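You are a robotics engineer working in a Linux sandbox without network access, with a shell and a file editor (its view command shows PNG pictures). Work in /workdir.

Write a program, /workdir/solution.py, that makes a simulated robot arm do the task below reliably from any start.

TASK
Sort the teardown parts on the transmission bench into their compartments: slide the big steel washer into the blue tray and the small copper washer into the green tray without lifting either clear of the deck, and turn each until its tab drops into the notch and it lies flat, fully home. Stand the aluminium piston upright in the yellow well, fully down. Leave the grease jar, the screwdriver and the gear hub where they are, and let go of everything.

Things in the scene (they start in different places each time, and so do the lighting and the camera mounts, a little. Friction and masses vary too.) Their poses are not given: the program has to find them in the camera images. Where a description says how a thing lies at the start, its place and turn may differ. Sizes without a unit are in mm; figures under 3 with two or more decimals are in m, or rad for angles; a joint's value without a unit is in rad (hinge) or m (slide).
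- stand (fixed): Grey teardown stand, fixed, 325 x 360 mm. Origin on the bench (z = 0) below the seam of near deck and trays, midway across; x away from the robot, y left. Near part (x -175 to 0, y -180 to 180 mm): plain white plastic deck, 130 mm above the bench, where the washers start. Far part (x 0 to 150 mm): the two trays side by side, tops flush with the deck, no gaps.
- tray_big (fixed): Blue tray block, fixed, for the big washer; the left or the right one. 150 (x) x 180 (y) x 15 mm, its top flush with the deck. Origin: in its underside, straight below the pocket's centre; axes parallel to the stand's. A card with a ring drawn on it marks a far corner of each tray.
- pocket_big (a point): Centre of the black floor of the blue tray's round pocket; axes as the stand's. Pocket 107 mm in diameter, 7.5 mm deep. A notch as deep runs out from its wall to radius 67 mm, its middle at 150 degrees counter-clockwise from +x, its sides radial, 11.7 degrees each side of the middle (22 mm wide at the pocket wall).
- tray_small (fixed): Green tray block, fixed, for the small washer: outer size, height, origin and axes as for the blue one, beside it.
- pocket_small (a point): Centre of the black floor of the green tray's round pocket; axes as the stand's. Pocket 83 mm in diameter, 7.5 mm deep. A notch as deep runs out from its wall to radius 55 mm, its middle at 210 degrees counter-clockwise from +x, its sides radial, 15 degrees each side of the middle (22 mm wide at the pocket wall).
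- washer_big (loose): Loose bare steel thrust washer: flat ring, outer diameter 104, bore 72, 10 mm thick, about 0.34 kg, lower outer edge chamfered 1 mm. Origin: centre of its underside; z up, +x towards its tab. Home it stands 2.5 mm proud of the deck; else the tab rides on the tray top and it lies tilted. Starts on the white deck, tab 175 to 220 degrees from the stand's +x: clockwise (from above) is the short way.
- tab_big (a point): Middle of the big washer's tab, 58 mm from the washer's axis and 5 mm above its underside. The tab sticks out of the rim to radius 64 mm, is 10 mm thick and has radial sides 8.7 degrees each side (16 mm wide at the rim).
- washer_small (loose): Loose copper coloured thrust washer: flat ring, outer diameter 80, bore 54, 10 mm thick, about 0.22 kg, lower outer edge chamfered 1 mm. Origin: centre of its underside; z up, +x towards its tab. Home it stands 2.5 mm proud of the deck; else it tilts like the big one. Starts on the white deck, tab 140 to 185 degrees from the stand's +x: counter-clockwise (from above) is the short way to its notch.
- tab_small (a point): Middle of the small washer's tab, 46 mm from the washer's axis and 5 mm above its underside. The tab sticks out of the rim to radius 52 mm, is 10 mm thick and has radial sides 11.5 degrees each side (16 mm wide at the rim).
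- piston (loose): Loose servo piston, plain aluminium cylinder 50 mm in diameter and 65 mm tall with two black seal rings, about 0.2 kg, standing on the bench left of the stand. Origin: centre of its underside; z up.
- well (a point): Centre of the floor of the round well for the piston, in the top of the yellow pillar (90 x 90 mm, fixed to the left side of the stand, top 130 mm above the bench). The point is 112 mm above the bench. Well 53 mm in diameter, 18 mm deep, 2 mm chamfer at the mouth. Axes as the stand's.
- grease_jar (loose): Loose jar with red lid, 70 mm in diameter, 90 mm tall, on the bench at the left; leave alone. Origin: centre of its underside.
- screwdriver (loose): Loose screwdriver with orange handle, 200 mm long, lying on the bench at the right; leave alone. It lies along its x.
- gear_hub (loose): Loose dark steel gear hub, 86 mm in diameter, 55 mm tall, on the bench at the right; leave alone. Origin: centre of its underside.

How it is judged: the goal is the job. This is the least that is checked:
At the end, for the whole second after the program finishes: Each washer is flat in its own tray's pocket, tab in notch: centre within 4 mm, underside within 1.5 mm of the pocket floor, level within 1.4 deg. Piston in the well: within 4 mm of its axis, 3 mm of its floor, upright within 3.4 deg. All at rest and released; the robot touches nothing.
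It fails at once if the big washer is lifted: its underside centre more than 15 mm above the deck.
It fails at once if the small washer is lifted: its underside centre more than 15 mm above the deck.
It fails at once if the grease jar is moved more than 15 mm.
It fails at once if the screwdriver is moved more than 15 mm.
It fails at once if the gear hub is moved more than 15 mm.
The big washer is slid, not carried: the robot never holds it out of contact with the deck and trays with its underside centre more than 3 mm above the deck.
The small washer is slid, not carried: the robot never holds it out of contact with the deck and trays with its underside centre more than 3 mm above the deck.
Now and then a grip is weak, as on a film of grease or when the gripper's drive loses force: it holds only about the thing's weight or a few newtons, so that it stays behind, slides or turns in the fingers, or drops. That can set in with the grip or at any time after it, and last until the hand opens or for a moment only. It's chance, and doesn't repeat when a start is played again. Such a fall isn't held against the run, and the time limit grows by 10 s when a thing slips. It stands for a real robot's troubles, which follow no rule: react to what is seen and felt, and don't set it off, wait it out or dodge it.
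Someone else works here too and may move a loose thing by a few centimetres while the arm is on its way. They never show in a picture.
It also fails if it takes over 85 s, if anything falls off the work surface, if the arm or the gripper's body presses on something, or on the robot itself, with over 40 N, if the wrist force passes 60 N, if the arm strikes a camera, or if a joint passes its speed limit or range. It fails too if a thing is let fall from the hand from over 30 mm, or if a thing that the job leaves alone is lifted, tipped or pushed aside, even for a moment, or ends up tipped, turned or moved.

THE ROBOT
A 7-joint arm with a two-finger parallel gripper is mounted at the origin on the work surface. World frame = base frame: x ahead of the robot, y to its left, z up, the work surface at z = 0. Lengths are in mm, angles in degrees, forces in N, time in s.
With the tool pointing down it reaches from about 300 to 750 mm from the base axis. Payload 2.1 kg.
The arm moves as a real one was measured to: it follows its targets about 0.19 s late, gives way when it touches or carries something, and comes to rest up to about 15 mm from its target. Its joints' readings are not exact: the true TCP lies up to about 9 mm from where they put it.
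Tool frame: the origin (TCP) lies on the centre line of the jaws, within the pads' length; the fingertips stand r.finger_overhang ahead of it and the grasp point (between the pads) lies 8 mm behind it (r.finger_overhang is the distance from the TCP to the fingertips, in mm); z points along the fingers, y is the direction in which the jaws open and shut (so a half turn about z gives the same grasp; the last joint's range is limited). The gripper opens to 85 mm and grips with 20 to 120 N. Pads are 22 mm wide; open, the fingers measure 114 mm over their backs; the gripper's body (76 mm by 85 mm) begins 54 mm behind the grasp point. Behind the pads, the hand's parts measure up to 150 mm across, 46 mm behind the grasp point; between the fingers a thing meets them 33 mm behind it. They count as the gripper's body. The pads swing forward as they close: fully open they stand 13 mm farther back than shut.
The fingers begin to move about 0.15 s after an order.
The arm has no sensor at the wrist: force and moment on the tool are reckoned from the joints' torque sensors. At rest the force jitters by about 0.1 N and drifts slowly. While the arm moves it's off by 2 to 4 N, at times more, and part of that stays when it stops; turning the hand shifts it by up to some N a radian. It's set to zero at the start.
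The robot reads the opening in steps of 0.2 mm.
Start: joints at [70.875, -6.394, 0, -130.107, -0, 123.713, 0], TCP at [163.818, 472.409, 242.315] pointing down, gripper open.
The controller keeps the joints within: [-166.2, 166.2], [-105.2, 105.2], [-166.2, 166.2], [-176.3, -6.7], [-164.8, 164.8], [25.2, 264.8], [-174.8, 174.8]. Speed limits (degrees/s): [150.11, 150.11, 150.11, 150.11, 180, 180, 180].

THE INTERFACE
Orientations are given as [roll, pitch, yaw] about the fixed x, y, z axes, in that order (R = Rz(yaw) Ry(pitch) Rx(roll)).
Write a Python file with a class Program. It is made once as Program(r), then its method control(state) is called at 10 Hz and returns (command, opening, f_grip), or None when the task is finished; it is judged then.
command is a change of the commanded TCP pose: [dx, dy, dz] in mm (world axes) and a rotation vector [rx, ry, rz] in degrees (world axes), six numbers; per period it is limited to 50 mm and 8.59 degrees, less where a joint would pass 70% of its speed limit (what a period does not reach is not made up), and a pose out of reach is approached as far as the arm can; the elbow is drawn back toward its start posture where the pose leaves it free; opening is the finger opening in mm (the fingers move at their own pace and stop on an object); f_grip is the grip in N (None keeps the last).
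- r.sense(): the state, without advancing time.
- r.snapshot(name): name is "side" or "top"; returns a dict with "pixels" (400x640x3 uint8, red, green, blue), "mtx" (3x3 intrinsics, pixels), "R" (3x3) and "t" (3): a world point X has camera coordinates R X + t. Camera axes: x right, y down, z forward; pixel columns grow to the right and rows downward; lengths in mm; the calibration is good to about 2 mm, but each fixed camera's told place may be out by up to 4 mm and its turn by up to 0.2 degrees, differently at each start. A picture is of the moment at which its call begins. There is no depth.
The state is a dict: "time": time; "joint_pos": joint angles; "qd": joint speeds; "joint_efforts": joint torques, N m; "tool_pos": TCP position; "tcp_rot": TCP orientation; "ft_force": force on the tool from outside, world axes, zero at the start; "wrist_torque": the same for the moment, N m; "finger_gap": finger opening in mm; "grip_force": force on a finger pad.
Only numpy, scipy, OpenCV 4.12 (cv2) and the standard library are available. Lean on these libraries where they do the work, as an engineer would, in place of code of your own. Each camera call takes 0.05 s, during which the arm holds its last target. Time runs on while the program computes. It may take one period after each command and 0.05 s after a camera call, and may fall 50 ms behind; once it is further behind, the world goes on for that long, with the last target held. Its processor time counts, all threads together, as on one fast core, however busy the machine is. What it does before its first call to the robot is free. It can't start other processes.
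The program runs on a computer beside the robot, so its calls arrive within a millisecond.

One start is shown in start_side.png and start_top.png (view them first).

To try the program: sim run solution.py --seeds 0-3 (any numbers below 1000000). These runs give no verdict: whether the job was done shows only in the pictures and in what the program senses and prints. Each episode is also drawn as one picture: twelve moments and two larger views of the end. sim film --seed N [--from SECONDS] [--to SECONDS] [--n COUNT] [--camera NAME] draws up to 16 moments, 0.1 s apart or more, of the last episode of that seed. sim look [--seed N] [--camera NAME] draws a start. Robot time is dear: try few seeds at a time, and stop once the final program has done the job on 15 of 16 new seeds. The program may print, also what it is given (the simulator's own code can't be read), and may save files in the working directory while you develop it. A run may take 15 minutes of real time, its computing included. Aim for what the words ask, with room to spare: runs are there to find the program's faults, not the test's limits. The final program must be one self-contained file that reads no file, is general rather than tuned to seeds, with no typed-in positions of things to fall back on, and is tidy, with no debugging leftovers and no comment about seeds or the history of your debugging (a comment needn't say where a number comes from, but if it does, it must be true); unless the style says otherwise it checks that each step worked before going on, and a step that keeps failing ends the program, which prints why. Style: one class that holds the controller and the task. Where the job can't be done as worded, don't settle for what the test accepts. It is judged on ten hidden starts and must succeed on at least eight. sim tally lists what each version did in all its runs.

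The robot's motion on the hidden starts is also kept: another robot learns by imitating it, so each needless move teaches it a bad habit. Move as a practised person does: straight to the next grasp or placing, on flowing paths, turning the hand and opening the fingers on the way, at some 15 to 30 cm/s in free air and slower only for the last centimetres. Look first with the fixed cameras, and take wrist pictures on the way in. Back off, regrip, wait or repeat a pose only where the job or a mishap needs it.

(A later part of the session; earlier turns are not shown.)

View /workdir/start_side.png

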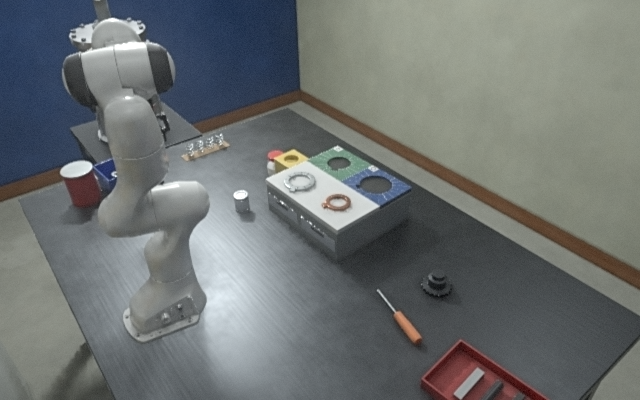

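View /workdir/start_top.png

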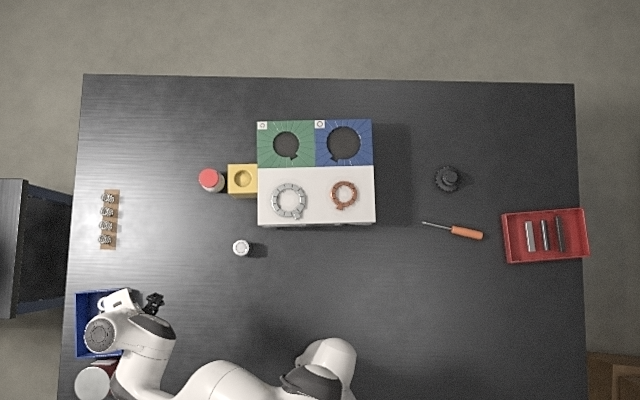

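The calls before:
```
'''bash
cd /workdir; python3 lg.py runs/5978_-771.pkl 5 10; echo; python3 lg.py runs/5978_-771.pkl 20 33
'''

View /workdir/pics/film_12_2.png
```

```text
5.05 wash/slide_was/wait [533.9   7.0 138.4  19.5] e [ 0.3 -8.4  0.0 -0.4  0.2  0.1] F [-1.6  3.8  3.2] L1.8 p9 g47.6 29
5.15 wash/slide_was/wait [540.9 -32.4 138.2  15.6] e [ 0.4 20.6  0.0  0.1  0.3  0.6] F [-1.2 -2.1  4.8] L3.4 p9 g47.6 30
5.25 wash/slide_was/wait [546.3 -46.6 138.2  12.7] e [ 2.9 23.5  0.0  0.2 -0.0 -0.2] F [-5.6 -5.5  6.8] L5.4 p9 g47.6 30
5.35 wash/slide_was/wait [550.9 -38.3 138.2   9.6] e [ 6.2  3.7  0.0  0.2 -0.5 -0.9] F [-11.3  -8.6  11.1] L9.7 p8 g47.6 32
5.45 wash/slide_was/wait [552.5 -32.9 138.4   5.5] e [ 12.5 -13.3   0.0   0.1  -1.4  -0.6] F [-14.3   1.9   9.4] L8.0 p8 g47.6 32
5.55 wash/slide_was/wait [557.8 -36.4 139.2   1.8] e [ 15.2 -21.3   0.0  -0.6  -1.6  -0.7] F [-3.5  3.5 -1.3] L-2.7 p9 g47.6 28
5.65 wash/slide_was/wait [575.2 -59.5 139.6  -2.0] e [ 5.8 -9.6  0.0 -0.8 -0.5 -0.7] F [-2.6  3.3  2.3] L0.9 p9 g47.6 29
5.75 wash/slide_was/wait [593.3 -91.1 139.5  -6.3] e [-4.3 10.4  0.0 -0.2  0.6 -0.2] F [-2.5  0.6  4.5] L3.1 p10 g47.6 30
5.85 wash/slide_was/wait [ 602.8 -107.6  139.3  -10.5] e [-5.8 15.4  0.0  0.3  0.6  0.2] F [-3.5 -0.4  8.9] L7.5 p9 g47.6 32
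5.95 wash/slide_was/wait [ 604.2 -106.5  139.4  -13.9] e [ 0.7  2.8  0.0  0.2 -0.1 -0.2] F [-3.7 -3.6  5.7] L4.3 p9 g47.6 31
6.05 wash/slide_was/wait [ 606.4 -105.8  139.5  -17.1] e [ 6.5 -9.4  0.0  0.0 -0.5 -0.8] F [-6.8  1.7  4.3] L2.9 p10 g47.6 31
6.15 wash/slide_was/wait [ 616.6 -113.6  139.7  -21.1] e [  4.2 -13.2   0.0  -0.1   0.1  -0.6] F [-4.0  4.7  3.0] L1.6 p10 g47.6 30
6.25 wash/slide_was/wait [ 630.7 -133.5  139.7  -25.6] e [-1.9 -4.7  0.0 -0.1  0.6  0.1] F [-2.4  3.0  4.3] L2.9 p11 g47.6 30
6.35 wash/slide_was/wait [ 640.5 -155.1  139.5  -29.5] e [-3.8  5.5  0.0 -0.1  0.3  0.3] F [-3.3  2.6  6.9] L5.5 p10 g47.6 31
6.45 wash/slide_was/wait [ 644.7 -166.2  139.4  -32.5] e [-0.8  6.0  0.0 -0.2 -0.3 -0.3] F [-5.7  2.6  7.8] L6.4 p10 g47.6 32
6.55 wash/slide_was/wait [ 647.4 -167.5  139.5  -35.1] e [ 2.8 -1.7  0.0 -0.2 -0.4 -0.7] F [-7.0  0.1  6.7] L5.3 p10 g47.6 31
6.65 wash/slide_was/wait [ 651.5 -169.3  139.5  -37.8] e [ 3.5 -7.0  0.0  0.0 -0.1 -0.2] F [-6.9  3.5  5.7] L4.3 p10 g47.6 31
6.75 wash/slide_was/wait [ 657.9 -175.5  139.5  -39.9] e [ 0.4 -5.4  0.0  0.2  0.0  0.3] F [-4.3  4.3  5.6] L4.2 p10 g47.6 31
6.85 wash/slide_was/wait [ 663.6 -184.4  139.5  -40.9] e [-3.5  0.7  0.0  0.1  0.0  0.4] F [-3.9  4.5  7.2] L5.8 p10 g47.6 32
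6.95 wash/slide_was/wait [ 666.1 -188.9  139.4  -41.3] e [-5.2  4.2  0.0 -0.3 -0.0  0.4] F [-5.2  4.5  8.9] L7.5 p10 g47.6 32
7.05 wash/slide_was/wait [ 666.1 -188.7  139.3  -41.2] e [-5.1  3.8  0.0 -0.3  0.1  0.4] F [-4.7  0.6  9.1] L7.7 p9 g47.6 32
7.15 wash/slide_was/wait [ 666.1 -188.5  139.4  -41.2] e [-5.1  3.6  0.0  0.6  0.3  0.4] F [-3.8 -1.0  7.9] L6.4 p9 g47.6 31
7.25 wash/slide_was/wait [ 666.1 -188.4  139.7  -41.3] e [-5.1  3.5  0.0  1.3  0.4  0.4] F [-4.6 -2.3  6.8] L5.4 p9 g47.6 31
7.35 wash/slide_was/wait [ 666.0 -188.5  139.4  -41.4] e [-5.0  3.6  0.0  0.9  0.5  0.6] F [-3.8  0.6  8.4] L7.0 p9 g47.6 31
7.45 wash/slide_was/wait [ 665.9 -188.6  139.3  -41.5] e [-4.9  3.7  0.0 -0.0  0.7  0.6] F [-1.4  1.7  6.7] L5.3 p9 g47.6 31
7.55 wash/slide_was/wait [ 665.9 -188.5  139.3  -41.5] e [-4.9  3.6  0.0 -0.5  0.8  0.6] F [-2.7 -0.3  6.5] L5.1 p9 g47.6 31
7.65 wash/slide_was/wait [ 665.7 -188.3  139.2  -41.0] e [-4.7  3.4  0.0  0.2  0.6  0.2] F [ 0.7 -2.0  5.0] L3.6 p9 g47.6 31
7.75 wash/slide_was/wait [ 665.7 -188.1  139.5  -41.0] e [-4.7  3.2  0.0  1.2  0.3  0.1] F [ 0.7 -4.2  5.3] L3.9 p9 g47.6 31
7.85 wash/slide_was/wait [ 665.7 -188.1  139.6  -41.1] e [-4.7  3.2  0.0  1.2  0.3  0.3] F [-0.2 -2.4  4.8] L3.4 p9 g47.6 31
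7.95 wash/slide_was/wait [ 665.6 -188.2  139.2  -41.4] e [-4.6  3.3  0.0  0.4  0.5  0.5] F [-0.9 -1.3  7.0] L5.6 p9 g47.6 31
8.05 wash/slide_was/wait [ 665.5 -188.2  139.1  -41.4] e [-4.4  3.3  0.0 -0.5  0.7  0.5] F [ 0.8 -0.4  6.3] L4.9 p9 g47.6 31
8.15 wash/slide_was/wait [ 665.4 -188.0  139.1  -41.2] e [-4.4  3.1  0.0 -0.4  0.7  0.3] F [ 1.5 -2.7  6.3] L4.9 p9 g47.6 31
8.25 wash/slide_was/wait [ 665.3 -187.7  139.1  -40.9] e [-4.3  2.8  0.0  0.5  0.3  0.0] F [ 1.3 -4.3  6.3] L4.9 p9 g47.6 31
8.35 wash/slide_was/wait [ 665.3 -187.4  139.5  -41.0] e [-4.3  2.6  0.0  1.2  0.2  0.1] F [ 0.0 -4.6  5.3] L3.9 p10 g47.6 31
8.45 wash/slide_was/wait [ 665.0 -187.4  139.1  -41.3] e [-3.8  2.5  0.0  0.7  0.2  0.5] F [ 2.0 -3.3  6.4] L5.0 p10 g47.6 31
8.55 wash/slide_was/wait [ 664.8 -187.5  139.0  -41.3] e [-3.1  2.6  0.0 -0.3  0.5  0.5] F [ 1.2 -1.7  5.5] L4.1 p10 g47.6 31
8.65 wash/slide_was/wait [ 664.8 -187.3  138.9  -41.3] e [-2.2  2.4  0.0 -0.7  0.6  0.4] F [ 0.7 -3.8  6.2] L4.8 p10 g47.6 31
8.75 wash/slide_was/wait [ 664.7 -187.1  138.9  -40.9] e [-1.5  2.2  0.0  0.0  0.4  0.0] F [ 1.6 -4.9  6.2] L4.8 p10 g47.6 31
8.85 wash/slide_was/wait [ 664.8 -186.8  139.3  -40.8] e [-1.3  1.9  0.0  1.1  0.1 -0.1] F [ 0.5 -6.2  7.5] L6.1 p10 g47.6 31
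8.95 wash/slide_was/wait [ 664.7 -186.7  139.4  -40.8] e [-1.4  2.0  0.0  1.1  0.0 -0.0] F [ 1.0 -4.9  5.8] L4.4 p10 g47.6 31
9.05 wash/slide_was/wait [ 664.3 -186.5  138.9  -41.3] e [-1.6  2.4  0.0  0.2  0.2  0.4] F [ 1.0 -3.1  6.6] L5.2 p10 g47.6 31
9.15 wash/slide_was/wait [ 664.1 -186.5  138.8  -41.2] e [-2.1  3.4  0.0 -0.7  0.4  0.4] F [ 2.7 -3.5  5.4] L4.0 p10 g47.6 31
9.25 wash/slide_was/wait [ 663.7 -185.8  138.8  -40.9] e [-2.4  3.4  0.0 -0.5  0.3  0.0] F [ 2.5 -5.0  5.6] L4.2 p10 g47.6 31
9.35 wash/slide_was/wait [ 662.8 -184.1  139.0  -40.5] e [-1.8  2.0  0.0  0.5 -0.1 -0.4] F [ 0.9 -6.2  8.1] L6.7 p10 g47.6 31
9.45 wash/slide_was/wait [ 661.5 -181.6  139.3  -40.8] e [-0.7 -0.7  0.0  0.9 -0.3 -0.1] F [ 1.3 -5.3  6.7] L5.3 p10 g47.6 31
9.55 wash/slide_was/wait [ 660.1 -180.5  138.9  -41.3] e [-0.0 -2.4  0.0  0.1 -0.1  0.4] F [ 1.7 -3.9  6.4] L5.0 p10 g47.6 31
9.65 wash/slide_was/wait [ 659.8 -180.9  138.3  -41.3] e [-0.8 -3.0  0.0 -1.0  0.2  0.4] F [2.6 0.2 6.6] L5.2 p10 g47.6 31
9.75 wash/slide_was/wait [ 659.6 -181.0  138.1  -41.1] e [-1.3 -3.6  0.0 -1.3  0.2  0.2] F [ 2.2 -0.3  7.2] L5.8 p9 g47.6 31
9.85 wash/slide_was/wait [ 659.4 -181.0  138.5  -40.6] e [-1.5 -3.9  0.0 -0.4  0.0 -0.2] F [ 1.9 -1.6  6.8] L5.4 p9 g47.6 31
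9.95 wash/slide_was/wait [ 659.6 -180.8  139.1  -40.6] e [-1.4 -4.3  0.0  0.6 -0.2 -0.3] F [ 1.0 -2.8  6.4] L5.0 p9 g47.6 31

20.00 wash/slide_was/wait [673.7 -15.0 139.7  18.4] e [ 0.4  0.7  0.0 -0.0 -0.0  0.0] F [-6.8 -3.2  7.1] L4.1 p11 g29.0 41
20.10 wash/slide_was/wait [677.8 -12.5 139.6  19.5] e [ 0.0  1.4  0.0 -0.1 -0.0 -0.0] F [-6.3 -4.3  6.4] L3.4 p11 g29.0 40
20.20 wash/slide_was/wait [682.1  -7.7 137.9  20.4] e [-2.4 -1.7  0.0 -0.2  0.0 -0.3] F [-1.4 -1.6 -1.1] L-4.1 p12 g29.0 38
20.30 wash/slide_was/wait [683.7  -4.7 131.7  20.9] e [ 0.0  0.0  0.0  0.0 -0.3 -0.0] F [-14.3  -3.3  39.6] L36.6 p7 g29.0 62
20.40 wash/slide_was/wait [683.7  -5.1 131.8  20.9] e [-0.0  0.4  0.0  0.1 -0.3  0.0] F [-5.6 -1.5  9.8] L6.8 p7 g29.0 45
20.50 wash/release_w/wait [683.6  -5.0 131.8  20.8] e [ 0.0  0.0  0.0 -0.1  0.0  0.0] F [-4.4 -1.5  8.5] L5.4 p0 g29.0 45
20.60 wash/release_w/wait [683.5  -5.1 131.9  20.7] e [ 0.1  0.1 -0.1 -0.3  0.4  0.1] F [-2.3 -1.2  5.5] L2.5 p0 g29.0 43
20.70 wash/release_w/wait [683.6  -5.1 132.0  20.7] e [ 0.0  0.1 -0.2 -0.3  0.4  0.1] F [-2.8 -0.9  4.3] L1.3 p0 g29.0 43
20.80 wash/release_w/wait [683.5  -5.0 132.0  20.8] e [ 0.1 -0.0 -0.2 -0.1  0.3  0.0] F [-1.1 -1.9  1.9] L-1.1 p0 g29.0 42
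20.90 wash/release_w/wait [683.6  -5.1 132.1  20.9] e [ 0.0  0.1 -0.2  0.1  0.2 -0.0] F [-1.4 -1.9  0.7] L-2.3 p0 g29.0 41
21.00 wash/release_w/wait [683.6  -5.1 132.3  20.7] e [-0.0  0.1  2.2  0.0  0.1  0.1] F [-0.8 -1.3 -2.1] L-5.1 p0 g29.0 40
21.10 place_pis/approach [683.8  -5.2 134.2  20.5] e [-0.2  0.1  9.0 -0.6  0.0  0.3] F [-0.6 -0.2 -2.0] L-5.0 p0 g19.3 0
21.20 place_pis/approach [685.9  -5.5 143.5  20.5] e [-2.3  0.5 13.4 -1.0  0.0  0.3] F [-1.8 -1.9 -1.7] L-4.7 p0 g4.8 0
21.30 place_pis/approach [687.9  -5.2 160.5  20.7] e [-4.3  0.2  9.6 -0.8  0.1  0.1] F [ 0.6 -1.9 -2.2] L-5.2 p0 g9.9 0
21.40 place_pis/approach [687.0  -1.5 179.2  21.2] e [-4.5 -2.3 -1.3 -0.4  0.5 -0.3] F [-0.7 -1.5 -0.2] L-3.2 p0 g24.8 0
21.50 place_pis/approach [682.6   4.9 190.2  21.4] e [ -4.3  -4.5 -10.2  -0.1   0.7  -0.6] F [ 0.2 -1.1  2.1] L-0.9 p0 g39.7 0
21.65 place_pis/approach [668.1  14.6 180.8  21.2] e [-4.4  1.0 -0.8 -0.0 -0.2 -0.4] F [ 0.1 -1.4  1.0] L-2.0 p0 g61.9 0
21.75 place_pis/approach [657.4  22.8 166.9  21.0] e [-8.6  8.2 13.1 -0.0 -0.6 -0.2] F [-0.1 -2.9 -0.8] L-3.8 p0 g76.0 0
21.85 place_pis/approach [644.1  41.4 161.1  21.0] e [-12.9   7.8  18.9  -0.2  -0.5  -0.2] F [-0.2 -4.6 -3.6] L-6.6 p0 g84.9 0
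22.00 place_pis/approach [617.0  85.5 181.7  21.5] e [-12.9  -8.3  -1.7  -0.4   0.2  -0.6] F [ 0.8 -1.4 -0.6] L-3.6 p0 g85.1 0
22.10 place_pis/approach [594.8 109.4 198.0  21.6] e [ -8.7 -13.5 -18.0  -0.3   0.7  -0.7] F [-0.3  0.6  3.6] L0.6 p0 g85.1 0
22.20 place_pis/approach [568.5 120.9 196.4  21.3] e [ -0.5  -6.2 -16.4   0.1   0.5  -0.5] F [-1.1  1.0  3.8] L0.8 p0 g85.1 0
22.35 place_pis/approach [537.4 126.5 164.5  20.7] e [ 3.5 16.2 15.5  0.1 -0.7  0.1] F [-0.9 -2.2 -1.7] L-4.7 p0 g85.1 0
22.45 place_pis/approach [524.7 140.3 152.3  20.5] e [-1.9 21.2 27.7 -0.3 -1.1  0.3] F [-1.0 -5.0 -2.7] L-5.7 p0 g85.1 0
22.55 place_pis/approach [517.3 170.4 159.5  20.9] e [-12.5   9.8  20.5  -0.7  -0.4  -0.0] F [ 1.2 -3.8 -3.1] L-6.1 p0 g85.1 0
22.70 place_pis/approach [491.9 225.9 193.7  21.6] e [-14.2 -17.7 -13.7  -0.6   0.8  -0.7] F [1.1 1.2 2.8] L-0.2 p0 g85.1 0
22.80 place_pis/approach [464.5 249.0 207.4  21.5] e [ -4.9 -22.1 -27.4  -0.5   1.1  -0.7] F [0.4 2.2 4.3] L1.3 p0 g85.1 0
22.90 place_pis/approach [433.6 250.8 196.1  21.1] e [  8.7  -5.8 -16.3  -0.1   0.1  -0.3] F [-2.4  1.1  3.6] L0.6 p0 g85.1 0
23.05 place_pis/approach [411.3 242.1 156.8  20.5] e [10.5 24.0 16.3  0.1 -0.6  0.4] F [-3.4 -3.9 -1.8] L-4.8 p0 g85.1 0
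23.15 place_pis/approach [410.3 251.4 143.1  20.4] e [ 3.2 23.3 17.8  0.2 -0.3  0.4] F [-1.0 -5.2 -2.0] L-5.0 p0 g85.1 0
23.25 place_pis/approach [412.5 281.6 146.3  21.0] e [-2.7 -3.0 -3.4 -0.1  0.6 -0.1] F [ 0.5 -0.5  0.1] L-2.9 p0 g85.1 0
23.40 place_pis/approach [400.6 313.9 145.5  21.6] e [  8.2 -34.3 -33.7  -0.6   0.6  -0.8] F [-2.0  1.4  2.2] L-0.8 p0 g85.1 0
23.50 place_pis/wait [394.6 306.7 128.7  21.1] e [ 15.2 -27.7 -34.4  -0.2  -0.2  -0.3] F [-3.1  1.9  3.1] L0.1 p0 g85.1 0
23.60 place_pis/wait [400.7 281.6 100.5  19.9] e [ 15.0  -5.5 -17.7   0.3  -0.0   0.9] F [-1.5 -1.3  0.3] L-2.7 p0 g85.1 0
23.70 place_pis/wait [416.3 256.7  70.8  19.7] e [ 6.9 15.7  7.0  0.3  0.5  1.2] F [-0.4 -3.1 -0.7] L-3.7 p0 g85.1 0
23.80 place_pis/wait [428.7 258.2  62.5  21.0] e [-2.7 12.8 13.7 -0.6  0.5 -0.1] F [ 0.3 -3.5  0.4] L-2.6 p0 g85.1 0
23.90 place_pis/wait [431.3 275.5  72.4  21.7] e [-5.3 -4.5  0.9 -0.6 -0.1 -0.9] F [ 0.1 -0.5  0.4] L-2.6 p0 g85.1 0
24.00 place_pis/wait [425.9 289.0  79.1  21.1] e [  0.1 -18.0 -11.2  -0.1  -0.5  -0.2] F [0.2 1.5 2.0] L-1.0 p0 g85.1 0
24.10 place_pis/wait [420.0 283.9  69.9  20.5] e [  6.0 -12.9  -9.1   0.3   0.1   0.4] F [-1.8  2.3  2.2] L-0.8 p0 g85.1 0
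24.20 place_pis/wait [419.1 262.8  48.6  20.3] e [7.0 8.2 4.9 0.1 0.7 0.6] F [-1.6 -1.9 -0.3] L-3.3 p0 g85.1 0
24.30 place_pis/wait [421.7 246.7  31.2  20.6] e [ 4.3 24.3 16.5  0.2 -0.1  0.3] F [-2.9 -3.8 -1.9] L-4.9 p0 g85.1 1
24.40 place_pis/wait [428.0 253.5  30.2  20.6] e [-2.0 17.5 14.0  0.2 -0.8  0.2] F [-0.6 -4.7 -3.7] L-6.7 p0 g85.1 0
24.50 _pis/fingers_s/wait [433.8 278.3  42.9  20.7] e [-7.7 -7.3  0.1 -0.2 -0.4  0.1] F [ 1.4 -0.6  0.4] L-2.6 p0 g85.1 0
24.60 _pis/fingers_s/wait [429.5 295.5  51.7  21.1] e [ -3.4 -24.5  -8.7  -0.6   0.5  -0.3] F [0.8 2.4 2.9] L-0.1 p0 g85.1 0
24.70 _pis/fingers_s/wait [419.8 284.6  46.4  21.0] e [  6.2 -13.6  -3.5  -0.1   0.3  -0.2] F [-2.3  1.9  0.9] L-2.1 p0 g79.5 0
24.80 place_pis/fingers_s [415.9 256.5  33.4  20.4] e [10.1 14.5  9.5  0.7 -0.4  0.4] F [-0.7 -3.0 -0.9] L-3.9 p0 g65.8 0
24.90 place_pis/fingers_s [423.3 242.9  30.1  19.9] e [ 2.7 28.1 12.9  0.5 -0.7  0.9] F [-1.0 -5.5 -2.2] L-5.2 p0 g51.1 0
25.00 place_pis/fingers_s [435.0 256.4  38.1  20.3] e [-8.9 14.6  4.8 -0.3  0.2  0.5] F [ 1.4 -3.8 -3.4] L-6.4 p0 g49.1 54
25.10 place_pis/wait [435.4 283.5  48.6  21.3] e [ -9.4 -12.5  -5.7  -0.7   0.7  -0.5] F [1.8 0.7 0.5] L-2.5 p0 g49.1 54
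25.20 place_pis/wait [421.5 297.1  48.1  21.8] e [  4.5 -26.1  -5.2  -0.4   0.1  -1.0] F [-1.1  4.6 -0.5] L-3.5 p0 g49.1 54
25.30 place_pis/wait [410.5 281.4  36.7  21.1] e [ 15.5 -10.4   6.2   0.6  -0.9  -0.3] F [-3.1  2.6 -2.9] L-5.9 p0 g49.1 54
25.40 place_pis/wait [418.1 255.5  31.1  20.0] e [ 7.9 15.5 13.5  0.5 -0.7  0.9] F [-2.6 -2.0 -3.5] L-6.5 p0 g49.1 54
25.50 place_pis/wait [436.3 244.9  39.3  19.7] e [-10.3  26.1  11.2  -0.2   0.1   1.1] F [ 0.2 -6.1 -3.5] L-6.5 p0 g49.1 54
25.60 place_pis/wait [445.0 258.1  56.3  20.6] e [-19.0  12.9   6.5  -0.3   0.4   0.2] F [ 1.9 -5.6 -2.3] L-5.3 p0 g49.1 54
25.70 place_pis/wait [433.1 285.7  76.7  21.5] e [ -7.1 -14.7   5.0  -0.1  -0.5  -0.6] F [ 1.1  0.8 -2.2] L-5.2 p0 g49.1 54
25.80 place_pis/wait [414.0 301.0  97.3  21.6] e [ 12.0 -30.0   8.1   0.1  -0.9  -0.8] F [-2.5  4.4 -3.2] L-6.2 p0 g49.1 54
25.90 place_pis/wait [411.5 288.2 119.8  20.9] e [ 14.5 -17.2  11.6   0.0  -0.2  -0.1] F [-3.7  2.0 -4.2] L-7.2 p0 g49.1 54
26.00 place_pis/wait [428.3 257.8 146.9  20.1] e [-2.3 13.1  9.0  0.2  0.6  0.7] F [-1.2 -2.3 -1.9] L-4.9 p0 g49.1 54
26.10 place_pis/wait [444.1 238.8 176.8  19.6] e [-18.0  32.2  -0.5   0.2   0.5   1.3] F [ 2.5 -8.2 -1.4] L-4.4 p0 g49.1 54
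26.20 place_pis/wait [443.4 252.9 200.0  20.3] e [-16.1  17.1  -9.6  -0.3  -0.0   0.6] F [ 2.4 -5.1 -0.0] L-3.0 p0 g49.1 54
26.30 place_pis/wait [428.2 284.4 207.1  21.6] e [  3.9 -18.0  -9.1  -0.7   0.1  -0.8] F [-0.9  0.9 -1.1] L-4.2 p0 g49.1 54
26.40 place_pis/wait [413.3 298.2 202.0  22.3] e [ 28.6 -39.2  -1.5  -0.0  -0.3  -1.5] F [-4.8  4.7 -1.9] L-4.9 p0 g49.1 54
26.50 place_pis/wait [420.4 280.7 195.7  21.3] e [ 36.5 -33.1   4.9   0.9  -0.6  -0.4] F [-4.6  3.1 -2.9] L-5.9 p0 g49.1 54
26.60 place_pis/wait [447.7 244.5 194.6  19.9] e [ 28.2 -11.2   6.0   0.9  -0.6   0.9] F [-3.2 -0.3 -4.1] L-7.1 p0 g49.1 54
26.70 place_pis/wait [488.4 204.7 201.1  20.1] e [ 8.1 12.9 -0.5  0.2  0.3  0.7] F [-0.7 -3.2 -2.7] L-5.7 p0 g49.1 54
26.80 place_pis/wait [526.1 177.9 209.3  20.7] e [-8.9 24.0 -8.7 -0.1  1.3  0.2] F [ 1.5 -5.2 -0.1] L-3.1 p0 g49.1 54
26.90 place_pis/wait [544.3 173.8 208.9  20.4] e [-6.3 12.4 -8.3 -0.1  0.6  0.5] F [ 0.9 -3.6  0.2] L-2.8 p0 g49.1 54
27.00 place_pis/wait [549.2 179.4 198.9  20.4] e [ 8.6 -8.3  1.8 -0.0 -0.7  0.5] F [-1.8  1.0 -2.3] L-5.3 p0 g49.1 54
27.10 place_pis/wait [557.9 174.5 189.7  20.9] e [ 16.6 -16.0  10.9   0.2  -1.1  -0.0] F [-3.5  3.0 -4.1] L-7.1 p0 g49.1 54
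27.20 place_pis/wait [579.9 152.7 191.6  21.1] e [ 6.5 -3.2  9.0  0.2 -0.2 -0.2] F [-0.5  0.6 -4.5] L-7.5 p0 g49.1 54
27.30 place_pis/wait [605.0 125.0 202.2  20.3] e [-12.0  19.6  -2.3  -0.1   0.8   0.6] F [ 1.7 -2.9 -0.7] L-3.7 p0 g49.1 54
27.40 place_pis/wait [613.7 113.4 208.1  19.5] e [-18.4  29.4 -10.8  -0.4   0.7   1.3] F [ 2.2 -6.8  0.6] L-2.4 p0 g49.1 54
27.50 place_pis/lower_unt [604.0 130.5 200.4  20.5] e [-8.4 12.1 -7.3 -0.4 -0.3  0.3] F [ 1.2 -3.6  0.7] L0.0 p0 g49.1 54
27.60 place_pis/lower_unt [588.3 160.9 185.0  22.0] e [  7.3 -18.2   3.8  -0.1  -0.8  -1.2] F [-2.3  1.2 -2.9] L-3.5 p0 g49.1 54
27.70 place_pis/lower_unt [583.3 173.2 174.9  22.4] e [ 12.3 -30.5  10.8   0.4  -0.3  -1.6] F [-3.5  6.0 -4.3] L-4.9 p0 g49.1 54
27.80 place_pis/lower_unt [593.5 152.1 177.0  21.0] e [ 2.0 -9.4  6.7  0.5  0.4 -0.1] F [-1.8  3.1 -3.5] L-4.2 p0 g49.1 54
27.90 place_pis/lower_unt [608.0 115.8 185.9  19.4] e [-12.5  26.8  -5.3   0.0   0.7   1.4] F [ 0.9 -4.2 -2.0] L-2.6 p0 g49.1 54
28.00 place_pis/lower_unt [612.0  99.7 190.1  19.5] e [-16.5  42.9 -13.0  -0.5   0.4   1.3] F [ 1.4 -7.9 -0.9] L-1.1 p0 g49.1 54
28.10 place_pis/lower_unt [603.7 121.6 182.9  21.0] e [-8.1 21.0 -9.3 -0.5 -0.4 -0.2] F [ 0.4 -6.4 -0.4] L-0.4 p0 g49.1 54
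28.20 place_pis/lower_unt [590.7 163.8 168.0  22.1] e [  4.8 -21.1   2.1   0.1  -0.5  -1.2] F [-0.8  1.4 -1.3] L-0.9 p0 g49.1 54
28.30 place_pis/lower_unt [586.3 184.8 159.6  22.0] e [  9.2 -42.2   7.0   0.9   0.3  -1.2] F [-3.2  4.1  0.3] L0.5 p0 g49.1 56
28.40 place_pis/lower_unt [592.2 167.6 159.9  20.9] e [  3.3 -24.9   3.2   0.5   0.3  -0.0] F [-2.2  4.7 -2.0] L-1.3 p0 g49.1 56
28.50 place_pis/lower_unt [603.3 124.5 160.5  20.0] e [-7.8 18.1 -0.9 -0.6  0.1  0.9] F [ 0.3 -3.3 -2.0] L-0.9 p0 g49.1 56
28.60 place_pis/lower_unt [609.1  93.0 160.6  19.6] e [-13.5  49.6  -4.5  -0.9   0.1   1.2] F [-0.1 -7.2  3.3] L4.4 p0 g49.1 57
28.70 place_pis/wait [606.7 105.2 160.2  20.5] e [-11.2  37.4   0.0   0.0   0.2   0.3] F [  2.0 -11.3   4.0] L5.1 p6 g49.1 57
28.80 place_pis/wait [598.2 149.7 159.6  21.6] e [-2.7 -7.1  0.0  1.2  0.6 -0.8] F [ 10.5 -13.3   8.3] L9.4 p6 g49.1 64
28.90 place_pis/wait [589.2 184.5 160.1  22.3] e [  6.3 -41.9   0.0   1.1   0.7  -1.4] F [-3.1  4.9  3.6] L4.7 p6 g49.1 59
29.00 place_pis/wait [589.0 183.0 160.0  21.4] e [  6.6 -40.4   0.0  -0.6   0.2  -0.5] F [-3.3  7.6  1.6] L2.7 p6 g49.1 59
29.10 place_pis/wait [599.9 143.0 160.0  20.2] e [-4.3 -0.4  0.0 -1.4  0.1  0.7] F [-2.8  6.0  6.5] L7.7 p6 g49.1 57
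29.20 place_pis/wait [608.0 104.8 161.3  19.6] e [-12.5  37.8   0.0  -0.8   0.3   1.3] F [ -1.3 -11.7   7.5] L8.6 p6 g49.1 66
29.30 place_pis/wait [608.5  98.2 161.3  20.4] e [0.0 0.0 0.0 0.7 0.5 0.0] F [  1.0 -10.5   3.1] L4.2 p0 g49.1 65
29.40 place_pis/wait [601.0 131.4 160.6  21.4] e [  7.6 -33.2   0.8   0.7   0.3  -1.1] F [-0.9 -5.1  6.1] L7.2 p0 g49.1 66
29.50 place_pis/wait [590.9 164.6 159.8  22.1] e [ 17.7 -66.5   1.6  -0.6  -0.4  -1.8] F [-3.0  5.2 -0.1] L1.0 p0 g54.9 0
29.60 place_pis/wait [593.7 154.0 160.0  20.7] e [ 14.8 -55.8   1.4  -0.9  -0.5  -0.3] F [-3.8  6.1  0.5] L1.6 p0 g69.1 1
29.70 wait [604.5 112.2 161.6  19.0] e [  4.0 -14.0  -0.3  -0.4  -0.1   1.3] F [-1.5  1.4  0.2] L1.3 p0 g82.4 1
29.80 wait [616.7  83.4 174.9  19.4] e [ -8.2  14.8 -13.6  -1.0   1.1   1.0] F [ 0.2 -2.8  4.0] L5.1 p0 g85.1 0
29.90 wait [618.9  69.0 177.0  20.2] e [-10.4  29.2 -15.6  -0.5   1.0   0.1] F [-0.7 -6.0  1.1] L2.2 p0 g85.1 0
30.00 wait [612.9  85.9 174.4  20.5] e [ -4.4  12.2 -10.7  -0.3  -0.0  -0.1] F [-1.5 -5.5  7.2] L8.3 p0 g85.1 3
30.10 wait [603.9 117.0 169.5  20.5] e [  4.6 -18.8   2.2  -0.0  -0.8  -0.1] F [-1.2  1.5 -1.8] L-0.7 p0 g85.1 0
30.20 wait [602.9 128.6 171.0  21.0] e [  5.6 -30.4  14.9   0.2  -0.6  -0.6] F [-2.5  4.3 -2.2] L-1.1 p0 g85.1 0
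30.30 wait [612.6 107.9 184.4  20.6] e [-4.1 -9.8 18.3  0.5  0.1 -0.3] F [-1.5  2.1 -2.0] L-0.9 p0 g85.1 0
30.40 wait [621.1  71.2 209.8  19.5] e [-12.6  27.0   7.4   0.6  -0.1   0.9] F [ 0.6 -4.0 -1.2] L-0.1 p0 g85.1 0
30.50 wait [620.7  55.9 236.3  18.6] e [-12.2  42.3 -10.4  -0.1  -0.4   1.7] F [-0.0 -7.4  0.8] L1.9 p0 g85.1 0
30.60 wait [614.2  79.2 248.3  19.9] e [ -5.7  19.0 -19.8  -0.7  -0.0   0.5] F [-0.6 -5.2  2.9] L4.0 p0 g85.1 0
30.70 wait [604.8 119.6 239.8  21.5] e [  3.7 -21.4 -11.1  -0.3   0.2  -1.1] F [-1.1  1.1  1.8] L2.9 p0 g85.1 0
30.80  [597.8 137.4 219.8  21.8] e [  3.7 -21.4 -11.1  -0.3   0.2  -1.1] F [-2.2  5.5 -1.3] L-0.2 p0 g85.1 0
```

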